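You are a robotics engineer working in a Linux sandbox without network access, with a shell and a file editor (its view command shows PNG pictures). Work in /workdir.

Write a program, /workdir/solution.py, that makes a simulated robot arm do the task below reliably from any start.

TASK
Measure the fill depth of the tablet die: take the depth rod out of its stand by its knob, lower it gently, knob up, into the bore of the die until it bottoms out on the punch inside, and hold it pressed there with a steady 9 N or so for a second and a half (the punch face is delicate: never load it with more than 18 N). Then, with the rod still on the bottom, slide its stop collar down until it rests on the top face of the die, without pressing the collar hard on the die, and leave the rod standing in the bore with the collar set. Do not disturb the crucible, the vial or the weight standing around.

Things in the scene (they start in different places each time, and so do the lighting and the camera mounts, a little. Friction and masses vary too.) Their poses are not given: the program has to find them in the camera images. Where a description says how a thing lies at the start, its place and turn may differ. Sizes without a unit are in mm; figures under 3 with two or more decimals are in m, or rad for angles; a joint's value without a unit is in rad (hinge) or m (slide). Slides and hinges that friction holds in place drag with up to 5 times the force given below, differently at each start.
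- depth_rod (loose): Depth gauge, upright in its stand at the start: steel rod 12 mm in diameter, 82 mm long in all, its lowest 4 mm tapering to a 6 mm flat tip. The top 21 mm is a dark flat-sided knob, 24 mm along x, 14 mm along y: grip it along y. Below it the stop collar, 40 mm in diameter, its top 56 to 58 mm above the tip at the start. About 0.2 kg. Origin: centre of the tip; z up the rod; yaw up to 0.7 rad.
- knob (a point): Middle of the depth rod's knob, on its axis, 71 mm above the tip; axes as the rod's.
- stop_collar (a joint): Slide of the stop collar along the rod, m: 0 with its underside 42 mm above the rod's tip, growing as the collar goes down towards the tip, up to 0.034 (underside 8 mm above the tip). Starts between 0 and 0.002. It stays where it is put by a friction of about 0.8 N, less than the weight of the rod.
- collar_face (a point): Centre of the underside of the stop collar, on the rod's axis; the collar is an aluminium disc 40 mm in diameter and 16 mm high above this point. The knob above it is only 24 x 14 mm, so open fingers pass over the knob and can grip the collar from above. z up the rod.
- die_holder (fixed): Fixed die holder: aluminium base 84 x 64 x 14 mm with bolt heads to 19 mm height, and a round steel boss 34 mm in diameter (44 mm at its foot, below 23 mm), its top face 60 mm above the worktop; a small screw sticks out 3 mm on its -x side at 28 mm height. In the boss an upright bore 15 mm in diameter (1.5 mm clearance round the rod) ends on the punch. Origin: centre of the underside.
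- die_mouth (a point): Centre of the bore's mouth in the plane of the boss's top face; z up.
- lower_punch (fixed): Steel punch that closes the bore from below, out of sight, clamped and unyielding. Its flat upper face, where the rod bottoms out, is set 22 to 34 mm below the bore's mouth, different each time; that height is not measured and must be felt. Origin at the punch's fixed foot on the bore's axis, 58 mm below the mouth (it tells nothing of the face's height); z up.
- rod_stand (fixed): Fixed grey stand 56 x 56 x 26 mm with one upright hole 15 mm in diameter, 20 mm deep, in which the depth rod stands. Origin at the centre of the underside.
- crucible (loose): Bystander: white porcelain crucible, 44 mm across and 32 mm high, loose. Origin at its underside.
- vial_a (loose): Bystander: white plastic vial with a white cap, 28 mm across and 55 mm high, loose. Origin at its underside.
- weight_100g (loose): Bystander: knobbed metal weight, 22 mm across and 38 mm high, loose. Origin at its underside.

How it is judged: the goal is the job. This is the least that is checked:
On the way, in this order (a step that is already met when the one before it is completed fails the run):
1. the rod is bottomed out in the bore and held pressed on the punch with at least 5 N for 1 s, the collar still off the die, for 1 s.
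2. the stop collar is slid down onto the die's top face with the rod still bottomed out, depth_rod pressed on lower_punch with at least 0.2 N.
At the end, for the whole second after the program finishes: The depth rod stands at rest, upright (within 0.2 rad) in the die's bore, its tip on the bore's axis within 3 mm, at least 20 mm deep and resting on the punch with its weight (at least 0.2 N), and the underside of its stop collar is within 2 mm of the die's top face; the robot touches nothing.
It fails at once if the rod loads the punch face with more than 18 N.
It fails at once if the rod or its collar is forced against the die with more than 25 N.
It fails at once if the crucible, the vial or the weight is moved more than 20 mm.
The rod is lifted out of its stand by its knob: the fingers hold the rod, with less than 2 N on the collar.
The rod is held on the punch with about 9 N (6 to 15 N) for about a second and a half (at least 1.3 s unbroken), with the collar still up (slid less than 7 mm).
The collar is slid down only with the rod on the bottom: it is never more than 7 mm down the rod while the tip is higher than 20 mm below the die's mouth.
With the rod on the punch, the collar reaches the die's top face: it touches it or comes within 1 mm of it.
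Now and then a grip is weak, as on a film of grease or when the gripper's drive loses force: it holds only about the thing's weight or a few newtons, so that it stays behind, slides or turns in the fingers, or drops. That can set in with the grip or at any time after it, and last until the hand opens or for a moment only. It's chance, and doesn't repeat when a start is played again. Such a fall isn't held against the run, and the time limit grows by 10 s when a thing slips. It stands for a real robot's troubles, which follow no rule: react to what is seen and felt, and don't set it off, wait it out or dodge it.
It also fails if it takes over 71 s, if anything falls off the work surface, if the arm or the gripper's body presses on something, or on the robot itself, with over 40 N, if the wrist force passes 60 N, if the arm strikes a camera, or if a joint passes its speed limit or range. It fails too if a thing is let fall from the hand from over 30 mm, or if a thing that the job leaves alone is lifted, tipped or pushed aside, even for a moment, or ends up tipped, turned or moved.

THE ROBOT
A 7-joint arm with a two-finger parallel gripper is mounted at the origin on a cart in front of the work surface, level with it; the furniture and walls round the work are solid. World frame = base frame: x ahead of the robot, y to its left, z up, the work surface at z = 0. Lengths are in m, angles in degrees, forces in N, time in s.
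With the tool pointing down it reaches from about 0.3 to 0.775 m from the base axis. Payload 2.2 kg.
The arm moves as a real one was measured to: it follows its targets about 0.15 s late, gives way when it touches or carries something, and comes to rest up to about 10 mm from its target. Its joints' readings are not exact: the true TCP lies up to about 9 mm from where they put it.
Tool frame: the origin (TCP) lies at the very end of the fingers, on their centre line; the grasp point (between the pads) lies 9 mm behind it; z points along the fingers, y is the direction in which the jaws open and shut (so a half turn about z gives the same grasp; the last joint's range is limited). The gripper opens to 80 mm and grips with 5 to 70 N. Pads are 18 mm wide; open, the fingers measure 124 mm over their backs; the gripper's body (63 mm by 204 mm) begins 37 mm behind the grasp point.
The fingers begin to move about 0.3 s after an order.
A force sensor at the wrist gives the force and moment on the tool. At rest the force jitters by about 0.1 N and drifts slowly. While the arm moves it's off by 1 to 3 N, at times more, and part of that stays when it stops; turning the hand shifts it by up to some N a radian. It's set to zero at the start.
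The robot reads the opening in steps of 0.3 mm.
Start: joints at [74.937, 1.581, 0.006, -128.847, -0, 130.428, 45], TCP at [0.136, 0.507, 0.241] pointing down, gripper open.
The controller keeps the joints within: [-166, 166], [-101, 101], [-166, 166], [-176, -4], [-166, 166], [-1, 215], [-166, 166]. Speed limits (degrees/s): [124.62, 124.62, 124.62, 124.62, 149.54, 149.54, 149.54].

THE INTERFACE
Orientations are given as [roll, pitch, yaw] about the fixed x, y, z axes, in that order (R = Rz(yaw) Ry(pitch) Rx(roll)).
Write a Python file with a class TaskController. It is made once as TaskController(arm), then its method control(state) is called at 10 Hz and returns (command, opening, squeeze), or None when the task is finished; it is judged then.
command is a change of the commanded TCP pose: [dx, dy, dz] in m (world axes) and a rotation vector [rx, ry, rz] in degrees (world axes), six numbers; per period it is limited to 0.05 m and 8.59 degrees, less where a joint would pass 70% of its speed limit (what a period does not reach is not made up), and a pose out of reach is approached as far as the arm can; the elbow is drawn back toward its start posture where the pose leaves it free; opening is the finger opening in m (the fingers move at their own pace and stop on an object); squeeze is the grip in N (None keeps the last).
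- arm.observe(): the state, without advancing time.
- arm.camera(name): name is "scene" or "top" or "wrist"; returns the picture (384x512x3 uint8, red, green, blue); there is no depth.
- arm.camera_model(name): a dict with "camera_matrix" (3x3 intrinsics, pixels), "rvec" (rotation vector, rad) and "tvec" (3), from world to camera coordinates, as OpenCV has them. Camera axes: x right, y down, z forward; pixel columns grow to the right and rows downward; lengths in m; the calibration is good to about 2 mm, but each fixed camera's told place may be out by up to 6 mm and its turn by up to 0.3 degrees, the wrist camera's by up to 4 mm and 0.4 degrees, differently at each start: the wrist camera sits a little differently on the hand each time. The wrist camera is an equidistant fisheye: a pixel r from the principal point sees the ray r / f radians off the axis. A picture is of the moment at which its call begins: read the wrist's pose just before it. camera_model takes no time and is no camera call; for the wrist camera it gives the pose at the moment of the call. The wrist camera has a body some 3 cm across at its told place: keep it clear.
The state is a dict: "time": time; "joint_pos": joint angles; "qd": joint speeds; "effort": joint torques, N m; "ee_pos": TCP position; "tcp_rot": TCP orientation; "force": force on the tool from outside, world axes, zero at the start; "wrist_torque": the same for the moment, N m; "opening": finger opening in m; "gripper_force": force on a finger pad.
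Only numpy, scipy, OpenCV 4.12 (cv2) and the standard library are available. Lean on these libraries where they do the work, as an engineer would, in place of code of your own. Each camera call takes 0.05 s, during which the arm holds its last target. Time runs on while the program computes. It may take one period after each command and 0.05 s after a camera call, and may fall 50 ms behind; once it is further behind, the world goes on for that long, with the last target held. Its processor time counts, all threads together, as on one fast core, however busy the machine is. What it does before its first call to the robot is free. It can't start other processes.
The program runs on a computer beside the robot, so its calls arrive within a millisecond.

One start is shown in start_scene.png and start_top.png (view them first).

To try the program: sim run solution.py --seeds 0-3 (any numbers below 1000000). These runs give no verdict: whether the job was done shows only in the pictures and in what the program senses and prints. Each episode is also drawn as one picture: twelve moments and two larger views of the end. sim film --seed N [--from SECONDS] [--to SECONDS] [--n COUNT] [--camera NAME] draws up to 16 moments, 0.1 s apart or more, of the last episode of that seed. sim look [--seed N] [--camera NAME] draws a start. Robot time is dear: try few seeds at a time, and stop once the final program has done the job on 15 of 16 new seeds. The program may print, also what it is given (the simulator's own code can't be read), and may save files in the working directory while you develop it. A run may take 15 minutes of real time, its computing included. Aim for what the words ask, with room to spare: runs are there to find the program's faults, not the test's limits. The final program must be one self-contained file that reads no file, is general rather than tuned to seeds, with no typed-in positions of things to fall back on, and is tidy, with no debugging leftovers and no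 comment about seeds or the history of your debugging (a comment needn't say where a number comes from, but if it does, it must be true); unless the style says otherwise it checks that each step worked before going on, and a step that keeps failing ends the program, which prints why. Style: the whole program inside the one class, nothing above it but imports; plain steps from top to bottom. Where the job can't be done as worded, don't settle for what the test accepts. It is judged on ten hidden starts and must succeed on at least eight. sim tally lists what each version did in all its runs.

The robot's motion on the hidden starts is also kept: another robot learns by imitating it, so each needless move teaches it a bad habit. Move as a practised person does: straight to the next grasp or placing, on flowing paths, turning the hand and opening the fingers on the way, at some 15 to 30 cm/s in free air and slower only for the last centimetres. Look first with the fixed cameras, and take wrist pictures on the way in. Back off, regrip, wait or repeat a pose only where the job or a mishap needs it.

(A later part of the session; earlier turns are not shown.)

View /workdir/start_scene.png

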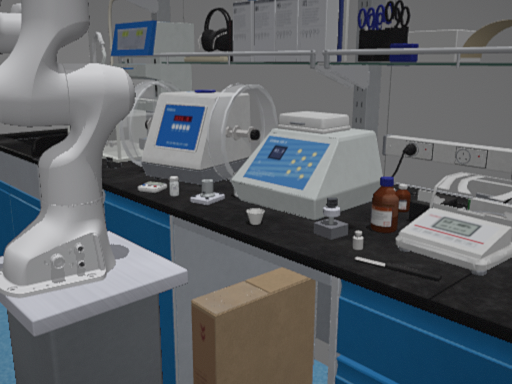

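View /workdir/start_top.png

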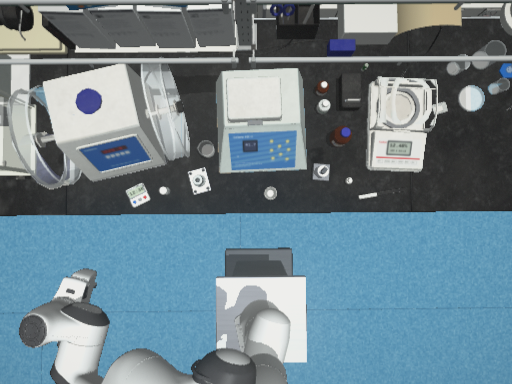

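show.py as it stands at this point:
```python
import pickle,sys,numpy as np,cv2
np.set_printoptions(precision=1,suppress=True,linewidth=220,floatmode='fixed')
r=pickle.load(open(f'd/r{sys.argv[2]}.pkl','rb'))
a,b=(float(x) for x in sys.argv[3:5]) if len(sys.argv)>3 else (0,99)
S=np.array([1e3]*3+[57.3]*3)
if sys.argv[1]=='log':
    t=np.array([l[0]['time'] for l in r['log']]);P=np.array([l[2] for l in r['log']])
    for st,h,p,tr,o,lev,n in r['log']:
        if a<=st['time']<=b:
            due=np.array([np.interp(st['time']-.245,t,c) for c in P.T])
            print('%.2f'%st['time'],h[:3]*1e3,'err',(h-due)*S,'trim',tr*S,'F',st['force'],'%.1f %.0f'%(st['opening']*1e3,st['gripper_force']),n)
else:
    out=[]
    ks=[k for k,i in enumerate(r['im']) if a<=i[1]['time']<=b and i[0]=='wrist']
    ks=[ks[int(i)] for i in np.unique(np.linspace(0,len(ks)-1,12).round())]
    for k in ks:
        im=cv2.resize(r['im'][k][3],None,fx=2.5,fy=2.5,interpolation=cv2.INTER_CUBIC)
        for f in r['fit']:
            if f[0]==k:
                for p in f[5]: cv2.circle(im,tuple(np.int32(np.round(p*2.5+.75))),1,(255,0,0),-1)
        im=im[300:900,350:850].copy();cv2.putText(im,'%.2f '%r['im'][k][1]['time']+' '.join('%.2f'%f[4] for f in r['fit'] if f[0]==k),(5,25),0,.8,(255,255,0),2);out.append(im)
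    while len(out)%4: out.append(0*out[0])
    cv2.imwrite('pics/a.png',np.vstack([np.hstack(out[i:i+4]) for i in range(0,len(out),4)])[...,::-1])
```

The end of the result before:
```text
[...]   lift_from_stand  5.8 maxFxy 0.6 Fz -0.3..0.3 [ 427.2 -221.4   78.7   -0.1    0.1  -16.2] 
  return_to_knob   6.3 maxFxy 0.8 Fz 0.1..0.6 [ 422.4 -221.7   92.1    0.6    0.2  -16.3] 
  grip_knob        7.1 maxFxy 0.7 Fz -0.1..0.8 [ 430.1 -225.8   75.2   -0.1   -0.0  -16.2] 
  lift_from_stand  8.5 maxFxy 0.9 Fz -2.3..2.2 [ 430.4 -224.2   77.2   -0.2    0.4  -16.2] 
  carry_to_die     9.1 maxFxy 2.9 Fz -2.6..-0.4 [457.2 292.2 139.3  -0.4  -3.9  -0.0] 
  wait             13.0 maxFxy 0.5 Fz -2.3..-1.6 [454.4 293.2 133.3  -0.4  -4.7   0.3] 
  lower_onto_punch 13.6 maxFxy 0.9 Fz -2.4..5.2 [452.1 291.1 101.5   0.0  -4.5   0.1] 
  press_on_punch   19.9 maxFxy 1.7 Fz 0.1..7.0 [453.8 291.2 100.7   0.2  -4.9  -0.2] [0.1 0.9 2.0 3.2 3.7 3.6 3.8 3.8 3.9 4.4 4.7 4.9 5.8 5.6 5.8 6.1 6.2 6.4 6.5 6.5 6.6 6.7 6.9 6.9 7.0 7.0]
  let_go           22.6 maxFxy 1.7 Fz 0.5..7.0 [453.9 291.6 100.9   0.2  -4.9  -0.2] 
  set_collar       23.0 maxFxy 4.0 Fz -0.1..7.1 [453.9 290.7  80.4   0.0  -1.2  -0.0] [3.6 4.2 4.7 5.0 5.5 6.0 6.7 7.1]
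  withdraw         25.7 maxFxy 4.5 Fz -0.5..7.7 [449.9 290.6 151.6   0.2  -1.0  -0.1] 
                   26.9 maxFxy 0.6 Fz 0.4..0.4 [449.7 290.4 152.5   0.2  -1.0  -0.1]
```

```bash
cd /workdir && python3 show.py log 15 3.5 10; python3 show.py log 15 18.8 27; python3 show.py im 15 3 10
```

View /workdir/pics/a.png

```text
3.51 [ 403.7 -183.2  154.0] err [-2.4  0.5  6.0  0.3 -0.9 -0.1] trim [-0.3 -2.5 -0.4  0.0  0.0 -0.1] F [ 0.5 -0.7 -0.7] 36.1 0 approach_knob/wait
3.61 [ 409.0 -197.4  151.7] err [-2.1 -1.0  5.3 -0.0 -0.8 -0.1] trim [-0.2 -2.5 -0.7  0.1  0.1 -0.1] F [-0.3  0.1  0.6] 36.1 0 approach_knob/wait
3.71 [ 413.3 -207.9  148.9] err [-1.7 -1.6  4.8 -0.3 -0.7 -0.1] trim [ 0.1 -2.2 -1.5  0.1  0.2 -0.1] F [-1.0 -0.2  0.8] 36.1 0 approach_knob/wait
3.81 [ 416.4 -217.8  142.3] err [-1.2 -4.6  1.5 -0.4 -0.2 -0.5] trim [ 0.9 -1.4 -2.1  0.3  0.3  0.0] F [-0.4 -0.5  0.1] 36.1 0 approach_knob
3.96 [ 417.3 -220.0  137.0] err [-2.1 -2.2  2.7 -0.3  0.2 -0.3] trim [ 1.5 -0.7 -2.2  0.4  0.2  0.2] F [-0.3 -0.6  0.2] 36.1 0 approach_knob
4.06 [ 418.4 -219.8  132.1] err [-1.3 -1.1  3.1 -0.2  0.3  1.0] trim [ 1.6 -0.6 -2.1  0.4  0.1  0.1] F [ 0.0 -0.2  0.3] 36.1 0 approach_knob
4.16 [ 419.9 -219.6  124.0] err [-0.3  0.2 -0.9  0.1  0.2 -0.3] trim [ 1.6 -0.8 -1.9  0.3  0.1 -0.2] F [ 0.1 -0.3  0.1] 36.1 0 approach_knob
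4.31 [ 420.5 -220.8  118.3] err [-0.7  1.7  2.1  0.1  0.2  3.4] trim [ 1.8 -1.3 -1.9  0.3  0.1 -1.0] F [-0.2 -0.7  0.1] 36.1 0 approach_knob
4.41 [ 421.2 -222.0  113.3] err [-0.5  2.1  3.8  0.1  0.2  4.3] trim [ 1.8 -1.6 -1.9  0.3  0.0 -1.5] F [ 0.5 -0.9  0.8] 36.1 0 approach_knob
4.51 [ 421.7 -223.7  104.2] err [-0.4  0.7 -0.7  0.0  0.2  0.8] trim [ 2.0 -1.8 -1.7  0.3 -0.0 -2.0] F [-0.2 -0.5  0.3] 36.1 0 approach_knob
4.66 [ 421.3 -224.9   97.6] err [-1.0 -0.7  1.6 -0.0  0.3  0.6] trim [ 2.4 -1.4 -1.5  0.3 -0.2 -2.1] F [ 0.2 -0.2 -0.4] 36.1 0 grip_knob
4.76 [ 421.4 -225.7   92.7] err [-1.0 -1.7  2.6 -0.1  0.3  0.1] trim [ 2.6 -0.7 -1.3  0.3 -0.2 -1.9] F [ 0.5 -0.2  0.1] 36.1 0 grip_knob
4.86 [ 422.0 -225.3   88.0] err [-0.5 -1.5  1.4 -0.1  0.2 -0.4] trim [ 2.6 -0.4 -1.0  0.4 -0.3 -1.8] F [ 0.7  0.0 -0.0] 36.1 0 grip_knob
4.96 [ 422.6 -224.3   83.5] err [-0.1 -0.7  0.8 -0.0  0.1 -0.5] trim [ 2.6 -0.4 -0.9  0.4 -0.3 -1.6] F [ 0.5 -0.5  0.3] 36.1 0 grip_knob
5.06 [ 422.9 -223.8   79.7] err [ 0.1 -0.2  0.6 -0.0  0.1 -0.5] trim [ 2.6 -0.4 -0.8  0.4 -0.3 -1.5] F [ 0.3 -0.3  0.3] 36.1 0 grip_knob
5.16 [ 423.3 -223.7   77.0] err [ 0.3 -0.1  0.3 -0.0  0.0 -0.4] trim [ 2.4 -0.3 -0.7  0.4 -0.3 -1.4] F [ 0.2 -0.3  0.2] 36.1 0 grip_knob
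5.26 [ 423.7 -223.7   75.7] err [ 0.7 -0.2  0.1  0.1 -0.1 -0.5] trim [ 2.2 -0.2 -0.8  0.3 -0.3 -1.2] F [ 0.4 -0.5  0.1] 36.1 0 grip_knob
5.36 [ 424.1 -223.8   75.3] err [ 1.1 -0.3 -0.2  0.3 -0.2 -0.6] trim [ 1.8 -0.1 -0.7  0.2 -0.2 -1.0] F [ 0.3 -0.6  0.2] 36.1 0 grip_knob
5.46 [ 424.5 -223.6   74.9] err [ 1.5 -0.1 -0.6  0.4 -0.4 -0.7] trim [ 1.3 -0.1 -0.4  0.1 -0.0 -0.8] F [-0.2 -0.4  0.3] 36.1 0 grip_knob
5.56 [ 424.6 -223.3   74.5] err [ 1.6  0.2 -1.0  0.5 -0.4 -0.7] trim [ 0.9 -0.2 -0.1 -0.1  0.1 -0.7] F [-0.1 -0.2  0.3] 29.7 0 grip_knob
5.66 [ 424.6 -223.3   74.1] err [ 1.6  0.1 -1.4  0.4 -0.3 -0.5] trim [ 0.9 -0.2 -0.1 -0.1  0.1 -0.7] F [ 0.0 -0.2  0.1] 20.3 0 grip_knob
5.76 [ 424.3 -223.7   73.5] err [ 1.3 -0.2 -2.0  0.2 -0.1 -0.3] trim [-0.5 -0.1  3.6 -0.3  0.2 -0.3] F [-0.1 -0.2  0.3] 15.5 0 lift_from_stand
5.91 [ 424.4 -223.8   73.3] err [ 1.3 -0.3 -2.2  0.1 -0.0 -0.3] trim [-0.4  0.1  3.6 -0.3  0.2 -0.3] F [-0.3 -0.5  0.2] 14.5 0 lift_from_stand
6.01 [ 425.1 -223.8   73.7] err [ 0.7 -0.2 -1.8 -0.3  0.2  0.2] trim [-0.7  0.3  3.6 -0.1  0.1 -0.4] F [-0.2 -0.3 -0.3] 14.5 0 lift_from_stand
6.11 [ 426.6 -222.7   75.5] err [ 2.2  0.9 -2.7 -0.4  0.1  0.2] trim [-1.6 -0.0  3.6  0.0  0.1 -0.5] F [-0.2 -0.3  0.1] 14.5 0 lift_from_stand
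6.21 [ 427.2 -221.4   78.7] err [ 2.8  2.1 -3.6 -0.4  0.2  0.1] trim [-2.3 -0.8  3.6  0.1 -0.0 -0.5] F [0.2 0.3 0.1] 14.5 0 lift_from_stand
6.31 [ 426.7 -222.3   86.2] err [ 2.3  1.2 -1.4 -0.1  0.3 -0.0] trim [-3.1 -1.0  3.6  0.1 -0.1 -0.4] F [ 0.3 -0.3  0.5] 14.5 0 return_to_knob/let_go
6.46 [ 425.4 -223.5   91.0] err [ 1.0  0.1 -3.0  0.0  0.2 -0.1] trim [-3.2 -0.9  3.6  0.1 -0.2 -0.4] F [ 0.3 -0.7  0.4] 14.5 0 return_to_knob/let_go
6.56 [ 423.9 -223.7   93.2] err [-0.5 -0.1 -0.9  0.2  0.1 -0.2] trim [-2.7 -0.9  3.6  0.0 -0.2 -0.4] F [-0.1 -0.3  0.6] 14.5 0 return_to_knob/let_go
6.66 [ 422.6 -222.9   93.0] err [-1.8  0.7 -1.1  0.3  0.2 -0.1] trim [-2.0 -1.3  3.6 -0.1 -0.3 -0.3] F [-0.2 -0.4  0.3] 14.5 0 return_to_knob/let_go
6.76 [ 422.3 -222.1   92.4] err [-2.1  1.5 -1.7  0.3  0.3 -0.0] trim [-1.5 -1.9  4.5 -0.2 -0.4 -0.3] F [-0.1 -0.2  0.1] 20.9 0 return_to_knob/wait
6.86 [ 422.4 -221.6   92.1] err [-2.0  2.0 -2.0  0.3  0.3  0.0] trim [-1.0 -2.5  5.0 -0.3 -0.5 -0.3] F [ 0.0 -0.0  0.2] 30.3 0 return_to_knob/wait
6.96 [ 422.4 -221.7   92.1] err [-2.0  1.9 -1.9  0.3  0.4  0.0] trim [-0.4 -3.0  5.4 -0.3 -0.6 -0.3] F [-0.0  0.1  0.3] 35.1 0 return_to_knob/wait
7.06 [ 422.5 -222.5   93.2] err [-1.9  1.1 -0.9  0.2  0.3  0.0] trim [ 0.3 -3.3  5.6 -0.4 -0.6 -0.3] F [-0.1 -0.2  0.4] 36.1 0 grip_knob
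7.21 [ 422.7 -222.9   93.9] err [-1.7  0.7 -0.1  0.2  0.2 -0.0] trim [ 0.8 -3.5  5.5 -0.5 -0.7 -0.3] F [ 0.3 -0.6  0.6] 36.1 0 grip_knob
7.31 [ 422.6 -223.1   93.8] err [-2.1  0.6  1.0  0.3  0.2 -0.1] trim [ 1.4 -3.7  5.4 -0.6 -0.8 -0.3] F [-0.1 -0.4  0.2] 36.1 0 grip_knob
7.41 [ 424.3 -224.1   94.4] err [-0.9 -0.3  3.7  0.1 -0.3 -0.1] trim [ 1.3 -3.4  4.5 -0.6 -0.6 -0.3] F [ 0.1 -0.4  0.2] 36.1 0 grip_knob
7.51 [ 426.2 -224.9   94.6] err [ 0.3 -0.8  7.1 -0.1 -0.8 -0.1] trim [ 0.9 -3.1  2.8 -0.5 -0.2 -0.2] F [ 0.2 -0.2  0.7] 36.1 0 grip_knob
7.61 [ 426.8 -224.8   91.9] err [-0.1 -0.5  8.6 -0.0 -0.9 -0.1] trim [ 1.1 -3.1  1.2 -0.5  0.0 -0.2] F [-0.1 -0.3  0.8] 36.1 0 grip_knob
7.71 [ 426.7 -224.7   86.7] err [-1.0 -0.1  7.3  0.0 -0.7 -0.0] trim [ 1.6 -3.1 -0.0 -0.5  0.2 -0.2] F [-0.2 -0.5  0.3] 36.1 0 grip_knob
7.81 [ 427.1 -225.1   81.2] err [-1.3 -0.4  4.5 -0.0 -0.4  0.1] trim [ 1.9 -2.9 -0.7 -0.5  0.3 -0.3] F [-0.0 -0.5  0.2] 36.1 0 grip_knob
7.91 [ 428.1 -225.7   77.4] err [-0.4 -0.9  1.7 -0.1 -0.2  0.1] trim [ 1.8 -2.6 -0.7 -0.5  0.3 -0.3] F [ 0.4 -0.5  0.1] 36.1 0 grip_knob
8.01 [ 429.4 -226.0   75.7] err [ 0.7 -1.2  0.1 -0.1 -0.1  0.1] trim [ 1.4 -2.2 -0.5 -0.5  0.3 -0.3] F [-0.1 -0.1 -0.1] 36.1 0 grip_knob
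8.11 [ 430.1 -226.0   75.5] err [ 1.5 -1.2 -0.1 -0.1 -0.1  0.1] trim [ 0.9 -1.8 -0.5 -0.4  0.3 -0.4] F [-0.2 -0.0  0.3] 36.1 0 grip_knob
8.21 [ 430.2 -225.9   75.5] err [ 1.6 -1.1 -0.1 -0.1 -0.1  0.1] trim [ 0.5 -1.5 -0.5 -0.4  0.3 -0.4] F [ 0.1 -0.3  0.4] 36.1 0 grip_knob
8.31 [ 430.1 -225.9   75.4] err [ 1.5 -1.1 -0.2 -0.1 -0.1  0.0] trim [ 0.0 -1.2 -0.4 -0.4  0.3 -0.4] F [-0.0 -0.2  0.3] 29.7 0 grip_knob
8.41 [ 430.1 -225.8   75.2] err [ 1.5 -1.0 -0.4 -0.1 -0.0  0.0] trim [ 0.0 -1.2 -0.4 -0.4  0.3 -0.4] F [-0.1 -0.3  0.3] 20.3 0 grip_knob
8.51 [ 430.1 -225.6   75.1] err [ 1.5 -0.8 -0.5 -0.0 -0.0 -0.0] trim [-1.4 -0.4  2.0 -0.3  0.4 -0.4] F [ 0.3 -0.3  1.4] 13.6 50 lift_from_stand
8.66 [ 430.2 -225.7   75.1] err [ 1.5 -0.8 -0.6 -0.0 -0.0 -0.0] trim [-1.5 -0.4  2.0 -0.3  0.4 -0.4] F [-0.1 -0.2  2.2] 13.6 50 lift_from_stand
8.76 [ 430.4 -225.6   75.2] err [ 0.3  0.1 -1.7 -0.1  0.0  0.0] trim [-1.6 -0.4  2.0 -0.3  0.4 -0.4] F [-0.8 -0.3  0.0] 13.6 50 lift_from_stand
8.86 [ 430.3 -225.3   75.5] err [ 0.2  0.4 -4.1 -0.2  0.2  0.1] trim [-1.5 -0.5  2.0 -0.2  0.3 -0.4] F [-0.2 -0.6 -2.0] 13.6 50 lift_from_stand
8.96 [ 430.4 -224.2   77.2] err [ 0.3  1.5 -6.5 -0.2  0.4  0.1] trim [-1.4 -1.1  2.0 -0.2  0.1 -0.5] F [-0.1 -0.1 -2.3] 13.6 50 lift_from_stand
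9.06 [ 430.5 -224.3   84.0] err [ 0.5  1.4 -5.1 -0.1  0.4 -0.0] trim [-1.5 -1.4  4.8 -0.1 -0.0 -0.4] F [ 0.0 -0.6 -2.1] 13.6 50 carry_to_die
9.21 [ 430.9 -224.9   89.2] err [ 0.8  0.8 -6.5  0.0  0.3 -0.1] trim [-1.7 -1.7  5.6 -0.2 -0.1 -0.4] F [ 0.0 -0.5 -1.8] 13.6 50 carry_to_die
9.31 [ 431.1 -225.3   93.8] err [ 1.0  0.4 -6.3  0.1  0.3 -0.1] trim [-1.9 -1.7  6.0 -0.2 -0.2 -0.4] F [ 0.3 -0.5 -2.4] 13.6 50 carry_to_die
9.41 [ 431.4 -225.7   99.7] err [ 1.3 -0.0 -5.1  0.1  0.2 -0.1] trim [-2.3 -1.7  6.0 -0.2 -0.2 -0.4] F [-0.3 -0.4 -2.4] 13.6 50 carry_to_die
9.51 [ 432.4 -225.2  113.4] err [2.3 0.2 1.1 0.2 0.0 0.0] trim [-3.2 -1.6  6.0 -0.3 -0.2 -0.4] F [-0.2 -0.7 -2.1] 13.6 50 carry_to_die
9.66 [ 433.0 -222.1  124.2] err [ 2.8 -2.0 -4.2  0.2 -0.0 -0.0] trim [-3.8 -1.0  6.1 -0.3 -0.2 -0.4] F [-0.2 -0.6 -1.9] 13.6 50 carry_to_die
9.76 [ 432.4 -216.2  132.6] err [ 2.0 -4.9 -6.2  0.3  0.0 -0.1] trim [-3.8 -1.0  6.1 -0.4 -0.2 -0.4] F [-0.1 -2.0 -2.1] 13.6 50 carry_to_die
9.86 [ 432.2 -205.6  140.6] err [ 1.5 -2.7 -4.0  0.4  0.1 -0.0] trim [-3.9 -1.0  6.1 -0.4 -0.2 -0.4] F [ 0.4 -0.5 -1.6] 13.6 50 carry_to_die
9.96 [ 433.9 -181.7  151.0] err [ 2.8  8.6  1.0  0.4 -0.0  0.4] trim [-4.0 -0.9  6.1 -0.4 -0.2 -0.4] F [ 0.1 -0.4 -1.5] 13.6 50 carry_to_die
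18.81 [452.0 291.1 110.2] err [ 0.2  0.5  0.5  0.1  0.0 -0.0] trim [ 4.6  4.2  4.3  0.8 -0.4 -0.3] F [ 0.0 -0.1 -1.7] 13.6 50 lower_onto_punch/lower_onto_punch/feel_down
18.91 [452.0 291.1 109.4] err [ 0.2  0.4  0.7  0.0  0.0 -0.0] trim [ 4.6  4.1  4.3  0.8 -0.4 -0.3] F [ 0.1 -0.0 -1.7] 13.6 50 lower_onto_punch/lower_onto_punch/feel_down
19.01 [452.0 291.1 108.6] err [ 0.2  0.4  0.9  0.0  0.0 -0.0] trim [ 4.5  4.0  4.3  0.8 -0.4 -0.3] F [-0.0 -0.4 -1.7] 13.6 50 lower_onto_punch/lower_onto_punch/feel_down
19.11 [452.0 291.1 107.6] err [ 0.2  0.4  0.9  0.0  0.0 -0.0] trim [ 4.5  3.9  4.3  0.8 -0.4 -0.3] F [-0.2 -0.1 -2.1] 13.6 50 lower_onto_punch/lower_onto_punch/feel_down
19.21 [452.0 291.0 106.6] err [0.1 0.4 0.9 0.0 0.0 0.0] trim [ 4.5  3.8  4.3  0.8 -0.4 -0.3] F [-0.0 -0.5 -1.8] 13.6 50 lower_onto_punch/lower_onto_punch/feel_down
19.31 [452.0 291.0 105.7] err [ 0.1  0.3  1.0  0.0 -0.0  0.0] trim [ 4.4  3.7  4.3  0.8 -0.4 -0.3] F [-0.2 -0.1 -1.9] 13.6 50 lower_onto_punch/lower_onto_punch/feel_down
19.41 [452.0 291.0 104.7] err [ 0.2  0.3  1.0  0.0 -0.0  0.0] trim [ 4.4  3.6  4.3  0.8 -0.4 -0.3] F [ 0.1  0.1 -1.8] 13.6 50 lower_onto_punch/lower_onto_punch/feel_down
19.51 [452.0 291.0 103.8] err [ 0.1  0.3  1.1  0.0 -0.0  0.0] trim [ 4.3  3.5  4.3  0.8 -0.4 -0.3] F [ 0.3 -0.1 -1.7] 13.6 50 lower_onto_punch/lower_onto_punch/feel_down
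19.61 [452.0 291.0 102.9] err [ 0.1  0.3  1.2  0.0 -0.0  0.0] trim [ 4.3  3.4  4.3  0.8 -0.4 -0.3] F [-0.0 -0.1 -1.9] 13.6 50 lower_onto_punch/lower_onto_punch/feel_down
19.71 [452.0 291.0 102.0] err [ 0.1  0.3  1.3  0.0 -0.0  0.0] trim [ 4.2  3.4  4.3  0.8 -0.4 -0.3] F [ 0.1 -0.2 -1.6] 13.6 50 lower_onto_punch/lower_onto_punch/feel_down
19.81 [452.1 291.1 101.5] err [ 0.3  0.4  1.8  0.0 -0.1  0.1] trim [ 4.1  3.2  4.3  0.8 -0.4 -0.3] F [ 0.1 -0.1 -1.1] 13.6 50 lower_onto_punch/lower_onto_punch/feel_down
19.91 [452.2 291.1 101.4] err [ 0.4  0.5  2.7  0.0 -0.1  0.1] trim [ 4.1  3.2  4.3  0.8 -0.4 -0.3] F [-0.3 -0.3  0.1] 13.6 50 press_on_punch
20.06 [452.2 291.1 101.4] err [ 0.4  0.5  3.9  0.0 -0.1  0.1] trim [ 4.1  3.2  4.3  0.8 -0.4 -0.3] F [-0.4 -0.4  0.9] 13.6 50 press_on_punch
20.16 [452.4 291.2 101.4] err [ 0.5  0.5 -0.1  0.0 -0.2  0.1] trim [ 4.1  3.2  4.3  0.8 -0.4 -0.3] F [-0.2 -0.5  2.0] 13.6 50 press_on_punch
20.26 [452.7 291.2 101.3] err [ 0.8  0.5 -0.2  0.1 -0.2  0.1] trim [ 4.1  3.2  4.3  0.8 -0.4 -0.3] F [-0.2 -0.6  3.2] 13.6 50 press_on_punch
20.36 [453.0 291.1 101.2] err [ 1.2  0.5 -0.3  0.1 -0.3  0.0] trim [ 4.1  3.2  4.3  0.8 -0.4 -0.3] F [-0.2 -0.6  3.7] 13.6 50 press_on_punch
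20.46 [453.3 291.1 101.1] err [ 1.4  0.4 -0.4  0.1 -0.3  0.0] trim [ 4.1  3.2  4.3  0.8 -0.4 -0.3] F [-0.1 -0.7  3.6] 13.6 50 press_on_punch
20.56 [453.3 291.1 101.1] err [ 1.4  0.5 -0.4  0.1 -0.4  0.0] trim [ 4.1  3.2  4.3  0.8 -0.4 -0.3] F [-0.0 -0.9  3.8] 13.6 50 press_on_punch
20.66 [453.3 291.1 101.1] err [ 1.4  0.5 -0.4  0.1 -0.4  0.0] trim [ 4.1  3.2  4.3  0.8 -0.4 -0.3] F [-0.0 -0.9  3.8] 13.6 50 press_on_punch
20.76 [453.3 291.1 101.1] err [ 1.4  0.5 -0.4  0.1 -0.4  0.0] trim [ 4.1  3.2  4.3  0.8 -0.4 -0.3] F [-0.0 -1.0  3.9] 13.6 50 press_on_punch
20.86 [453.3 291.2 101.0] err [ 1.5  0.5 -0.4  0.1 -0.4 -0.0] trim [ 4.1  3.2  4.3  0.8 -0.4 -0.3] F [-0.0 -0.9  4.4] 13.6 50 press_on_punch
20.96 [453.5 291.2 101.0] err [ 1.6  0.5 -0.5  0.1 -0.4 -0.0] trim [ 4.1  3.2  4.3  0.8 -0.4 -0.3] F [-0.1 -1.1  4.7] 13.6 50 press_on_punch
21.06 [453.6 291.1 100.8] err [ 1.8  0.5 -0.6  0.2 -0.4 -0.0] trim [ 4.1  3.2  4.3  0.8 -0.4 -0.3] F [ 0.1 -1.1  4.9] 13.6 50 press_on_punch
21.16 [453.8 291.1 100.7] err [ 1.9  0.5 -0.7  0.2 -0.5 -0.0] trim [ 4.1  3.2  4.3  0.8 -0.4 -0.3] F [-0.3 -1.4  5.8] 13.6 50 press_on_punch
21.26 [453.8 291.2 100.7] err [ 1.9  0.5 -0.7  0.2 -0.5 -0.1] trim [ 4.1  3.2  4.3  0.8 -0.4 -0.3] F [-0.3 -1.3  5.6] 13.6 50 press_on_punch
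21.36 [453.8 291.2 100.7] err [ 1.9  0.5 -0.7  0.2 -0.5 -0.1] trim [ 4.1  3.2  4.3  0.8 -0.4 -0.3] F [-0.3 -1.3  5.8] 13.6 50 press_on_punch
21.46 [453.8 291.2 100.7] err [ 1.9  0.5 -0.8  0.2 -0.5 -0.1] trim [ 4.1  3.2  4.3  0.8 -0.4 -0.3] F [-0.3 -1.4  6.1] 13.6 50 press_on_punch
21.56 [453.8 291.2 100.7] err [ 1.9  0.5 -0.8  0.2 -0.5 -0.1] trim [ 4.1  3.2  4.3  0.8 -0.4 -0.3] F [-0.3 -1.4  6.2] 13.6 50 press_on_punch
21.66 [453.8 291.2 100.7] err [ 1.9  0.5 -0.8  0.2 -0.5 -0.1] trim [ 4.1  3.2  4.3  0.8 -0.4 -0.3] F [-0.4 -1.5  6.4] 13.6 50 press_on_punch
21.76 [453.8 291.2 100.7] err [ 1.9  0.5 -0.8  0.2 -0.5 -0.1] trim [ 4.1  3.2  4.3  0.8 -0.4 -0.3] F [-0.4 -1.4  6.5] 13.6 50 press_on_punch
21.86 [453.8 291.2 100.7] err [ 1.9  0.5 -0.8  0.2 -0.5 -0.1] trim [ 4.1  3.2  4.3  0.8 -0.4 -0.3] F [-0.3 -1.4  6.5] 13.6 50 press_on_punch
21.96 [453.8 291.2 100.7] err [ 1.9  0.5 -0.8  0.2 -0.5 -0.1] trim [ 4.1  3.2  4.3  0.8 -0.4 -0.3] F [-0.5 -1.4  6.6] 13.6 50 press_on_punch
22.06 [453.8 291.2 100.7] err [ 1.9  0.5 -0.8  0.2 -0.5 -0.1] trim [ 4.1  3.2  4.3  0.8 -0.4 -0.3] F [-0.5 -1.5  6.7] 13.6 50 press_on_punch
22.16 [453.8 291.2 100.7] err [ 1.9  0.5 -0.8  0.2 -0.5 -0.1] trim [ 4.1  3.2  4.3  0.8 -0.4 -0.3] F [-0.5 -1.5  6.9] 13.6 50 press_on_punch
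22.26 [453.8 291.2 100.7] err [ 1.9  0.5 -0.8  0.2 -0.5 -0.1] trim [ 4.1  3.2  4.3  0.8 -0.4 -0.3] F [-0.5 -1.6  6.9] 13.6 50 press_on_punch
22.36 [453.8 291.2 100.7] err [ 1.9  0.5 -0.8  0.2 -0.5 -0.2] trim [ 4.1  3.2  4.3  0.8 -0.4 -0.3] F [-0.5 -1.5  7.0] 13.6 50 press_on_punch
22.46 [453.8 291.2 100.7] err [ 2.0  0.5 -0.8  0.2 -0.5 -0.2] trim [ 4.1  3.2  4.3  0.8 -0.4 -0.3] F [-0.5 -1.5  7.0] 13.6 50 press_on_punch
22.56 [453.8 291.2 100.7] err [ 1.9  0.5 -0.8  0.2 -0.5 -0.2] trim [ 4.1  3.2  4.3  0.8 -0.4 -0.3] F [-0.5 -1.5  7.0] 13.6 50 let_go
22.66 [453.8 291.2 100.7] err [ 2.0  0.5 -0.8  0.2 -0.5 -0.2] trim [ 4.1  3.2  4.3  0.8 -0.4 -0.3] F [-0.6 -1.6  6.7] 13.6 50 let_go
22.76 [453.9 291.4 100.9] err [ 2.1  0.8 -0.6  0.2 -0.5 -0.2] trim [ 4.1  3.2  4.3  0.8 -0.4 -0.3] F [-0.4 -0.9  1.6] 13.6 50 let_go
22.86 [453.9 291.6 100.9] err [ 2.1  1.0 -0.5  0.2 -0.5 -0.2] trim [ 4.1  3.2  4.3  0.8 -0.4 -0.3] F [-0.5 -1.0  0.5] 13.6 50 let_go
22.96 [454.2 292.2 101.3] err [ 2.4  1.5 -0.1  0.3 -0.5 -0.2] trim [ 2.9  2.4  4.3  0.6 -0.1 -0.2] F [ 0.2 -0.4  0.5] 20.0 0 set_collar
23.06 [454.7 292.8 101.9] err [ 2.8  2.2  0.4  0.3 -0.6 -0.2] trim [ 2.1  1.7  4.3  0.5  0.1 -0.2] F [0.0 0.1 0.3] 23.6 0 set_collar
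23.16 [454.7 292.9 101.9] err [ 2.9  2.3  0.7  0.4 -0.6 -0.4] trim [ 1.4  1.1  4.3  0.4  0.2 -0.0] F [ 0.2 -0.0  0.2] 23.9 0 set_collar
23.26 [454.6 293.0 101.9] err [ 2.8  2.3  1.6  0.5 -0.6 -0.5] trim [0.6 0.4 4.3 0.3 0.4 0.1] F [0.2 0.1 0.4] 23.9 0 set_collar
23.36 [452.8 291.5 100.7] err [ 1.0  0.8  2.0  0.3 -0.3 -0.4] trim [0.7 0.5 4.3 0.2 0.4 0.2] F [ 0.1  0.1 -0.1] 23.9 0 set_collar
23.46 [450.0 289.3  98.0] err [-1.8 -1.4  1.5 -0.1  0.3 -0.4] trim [1.8 1.3 4.3 0.4 0.2 0.3] F [0.3 0.0 0.2] 23.9 0 set_collar
23.56 [448.1 288.1  95.2] err [-3.8 -2.6  1.1 -0.4  0.4 -0.2] trim [3.1 2.2 4.3 0.5 0.1 0.4] F [-0.0 -0.0  2.2] 23.9 1 set_collar
23.66 [448.7 288.6  94.2] err [-3.1 -2.1  2.9 -0.3  0.1 -0.1] trim [3.7 2.6 4.3 0.5 0.1 0.4] F [ 0.1 -0.3  3.0] 23.9 1 set_collar
23.76 [449.8 288.9  93.2] err [-2.1 -1.8  4.5 -0.2 -0.1 -0.1] trim [4.0 3.1 4.3 0.6 0.2 0.4] F [ 0.0 -0.7  3.1] 23.9 1 set_collar
23.86 [450.8 288.7  91.0] err [-1.0 -2.0  4.9 -0.2 -0.2 -0.0] trim [4.2 3.8 4.3 0.6 0.2 0.4] F [ 0.1 -0.6  2.8] 23.9 1 set_collar
23.96 [451.8 288.7  88.3] err [ 0.0 -2.0  4.5 -0.2 -0.2 -0.0] trim [4.0 4.3 4.3 0.7 0.3 0.4] F [ 0.4 -0.4  2.9] 23.9 1 set_collar
24.06 [452.9 289.1  85.9] err [ 1.1 -1.6  4.4 -0.1 -0.3  0.0] trim [3.5 4.7 4.3 0.7 0.4 0.4] F [ 0.4 -1.0  2.4] 23.9 1 set_collar
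24.16 [454.1 289.9  84.2] err [ 2.3 -0.8  5.0 -0.1 -0.3  0.0] trim [2.7 4.8 4.3 0.7 0.5 0.4] F [ 0.4 -1.5  3.0] 23.9 2 set_collar
24.26 [455.3 291.2  84.1] err [ 3.5  0.5  6.4  0.1 -0.4  0.1] trim [1.5 4.4 4.3 0.7 0.6 0.4] F [-0.5 -2.2  2.7] 23.9 1 set_collar
24.36 [455.6 291.4  84.0] err [ 3.7  0.7  7.3  0.1 -0.4  0.1] trim [0.5 4.2 4.3 0.6 0.7 0.3] F [-0.6 -2.3  2.9] 23.9 1 set_collar
24.46 [455.4 291.4  83.6] err [ 3.5  0.7  7.6  0.1 -0.3  0.1] trim [-0.4  4.0  4.3  0.6  0.8  0.3] F [-0.2 -2.3  2.9] 23.9 1 set_collar
24.56 [455.0 291.5  83.0] err [ 3.1  0.8  7.7  0.1 -0.3  0.0] trim [-1.2  3.7  4.3  0.6  0.9  0.3] F [ 0.1 -2.2  3.0] 23.9 1 set_collar
24.66 [454.5 291.7  82.3] err [ 2.6  1.0  7.6  0.1 -0.2  0.1] trim [-1.8  3.4  4.3  0.5  0.9  0.3] F [ 0.4 -2.5  3.7] 23.9 2 set_collar
24.76 [454.4 291.6  82.0] err [ 2.5  0.9  8.1  0.1 -0.2  0.0] trim [-2.6  3.2  4.3  0.5  1.0  0.3] F [ 0.5 -2.4  3.4] 23.9 2 set_collar
24.86 [454.3 291.5  81.7] err [ 2.4  0.8  8.5  0.1 -0.1  0.0] trim [-3.2  3.0  4.3  0.5  1.0  0.3] F [ 0.7 -2.8  3.6] 23.9 2 set_collar
24.96 [454.2 291.2  81.1] err [ 2.3  0.5  8.6  0.0 -0.1  0.0] trim [-3.9  2.9  4.3  0.5  1.0  0.3] F [ 0.9 -3.3  4.2] 23.9 2 set_collar
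25.06 [454.1 290.8  80.6] err [ 2.2  0.2  8.8  0.0 -0.0 -0.0] trim [-4.5  2.9  4.3  0.5  1.0  0.3] F [ 1.3 -3.2  4.7] 23.9 2 set_collar
25.16 [454.1 290.8  80.5] err [ 2.2  0.1  9.4  0.0 -0.0 -0.0] trim [-5.1  2.9  4.3  0.5  1.0  0.3] F [ 1.4 -2.9  5.0] 23.9 2 set_collar
25.26 [454.0 290.8  80.5] err [ 2.2  0.1 10.1  0.0 -0.0 -0.0] trim [-5.7  2.8  4.3  0.5  1.0  0.3] F [ 1.7 -2.8  5.5] 23.9 3 set_collar
25.36 [454.0 290.7  80.5] err [ 2.2  0.1 10.7  0.0 -0.0 -0.0] trim [-6.3  2.8  4.3  0.5  1.0  0.3] F [ 2.1 -2.8  6.0] 23.9 3 set_collar
25.46 [454.0 290.7  80.4] err [ 2.1  0.0 11.4  0.0 -0.0 -0.0] trim [-6.9  2.8  4.3  0.5  1.0  0.3] F [ 2.6 -2.8  6.7] 23.9 3 set_collar/wait
25.56 [453.9 290.7  80.4] err [ 2.1  0.0 12.1  0.0 -0.0 -0.0] trim [-7.4  2.8  4.3  0.5  1.0  0.3] F [ 2.8 -2.8  7.1] 23.9 3 set_collar/wait
25.66 [453.9 290.7  80.4] err [ 2.1  0.0 12.4  0.0 -0.0 -0.0] trim [-8.0  2.8  4.3  0.5  1.0  0.3] F [ 3.1 -2.9  7.5] 23.9 4 withdraw/wait
25.76 [453.9 290.7  80.4] err [ 2.0  0.0 12.4  0.0 -0.0 -0.0] trim [-8.6  2.8  4.3  0.5  1.0  0.3] F [ 3.3 -3.1  7.7] 23.9 4 withdraw/wait
25.86 [453.1 291.9  81.0] err [1.2 1.2 5.1 0.1 0.1 0.1] trim [-8.7  2.2  4.3  0.4  1.0  0.3] F [ 0.3 -0.6 -0.3] 23.9 0 withdraw/wait
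25.96 [450.0 294.5  83.7] err [-1.8  3.8 -1.5  0.0  0.5  0.3] trim [-7.6  0.6  4.3  0.4  0.8  0.2] F [-0.1  0.3 -0.5] 23.9 0 withdraw/wait
26.06 [448.6 294.8  89.7] err [-3.3  4.2 -2.3 -0.1  0.7  0.3] trim [-6.5 -0.6  4.3  0.5  0.6  0.1] F [-0.2 -0.1  0.1] 30.3 0 withdraw/wait
26.16 [448.3 294.2  98.4] err [-3.6  3.5 -2.3 -0.1  0.7  0.3] trim [-5.6 -1.4  4.3  0.5  0.4  0.0] F [ 0.3 -0.4  0.2] 35.1 0 withdraw/wait
26.26 [448.7 293.4 109.1] err [-3.1  2.8 -1.6 -0.0  0.6  0.2] trim [-4.8 -2.1  4.3  0.5  0.2 -0.0] F [ 0.2 -0.2  0.2] 36.1 0 withdraw/wait
26.36 [449.5 292.4 120.5] err [-2.3  1.7 -0.6  0.1  0.4  0.1] trim [-4.3 -2.5  4.3  0.5  0.2 -0.0] F [ 0.5 -0.1  0.2] 36.1 0 withdraw/wait
26.46 [450.0 291.5 131.2] err [-1.9  0.8  0.2  0.1  0.3 -0.1] trim [-3.9 -2.6  4.3  0.4  0.1  0.0] F [ 0.5 -0.3  0.7] 36.1 0 withdraw/wait
26.56 [450.1 290.9 140.5] err [-1.8  0.2  0.9  0.1  0.2 -0.1] trim [-3.4 -2.6  4.3  0.4  0.0  0.0] F [ 0.1 -0.5  1.0] 36.1 0 withdraw/wait
26.66 [450.0 290.7 147.5] err [-1.8  0.0  1.5  0.2  0.1 -0.1] trim [-2.8 -2.6  4.3  0.3  0.0  0.1] F [-0.1 -0.3  0.9] 36.1 0 withdraw/wait
26.76 [449.9 290.6 151.6] err [-2.0 -0.1  2.1  0.2  0.1 -0.1] trim [-2.2 -2.5  4.3  0.3 -0.0  0.1] F [ 0.3 -0.1  0.8] 36.1 0 withdraw/wait
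26.86 [449.7 290.4 152.5] err [-2.1 -0.3  2.1  0.2  0.1 -0.1] trim [-2.2 -2.5  4.3  0.3 -0.0  0.1] F [ 0.6 -0.0  0.4] 36.1 0
```

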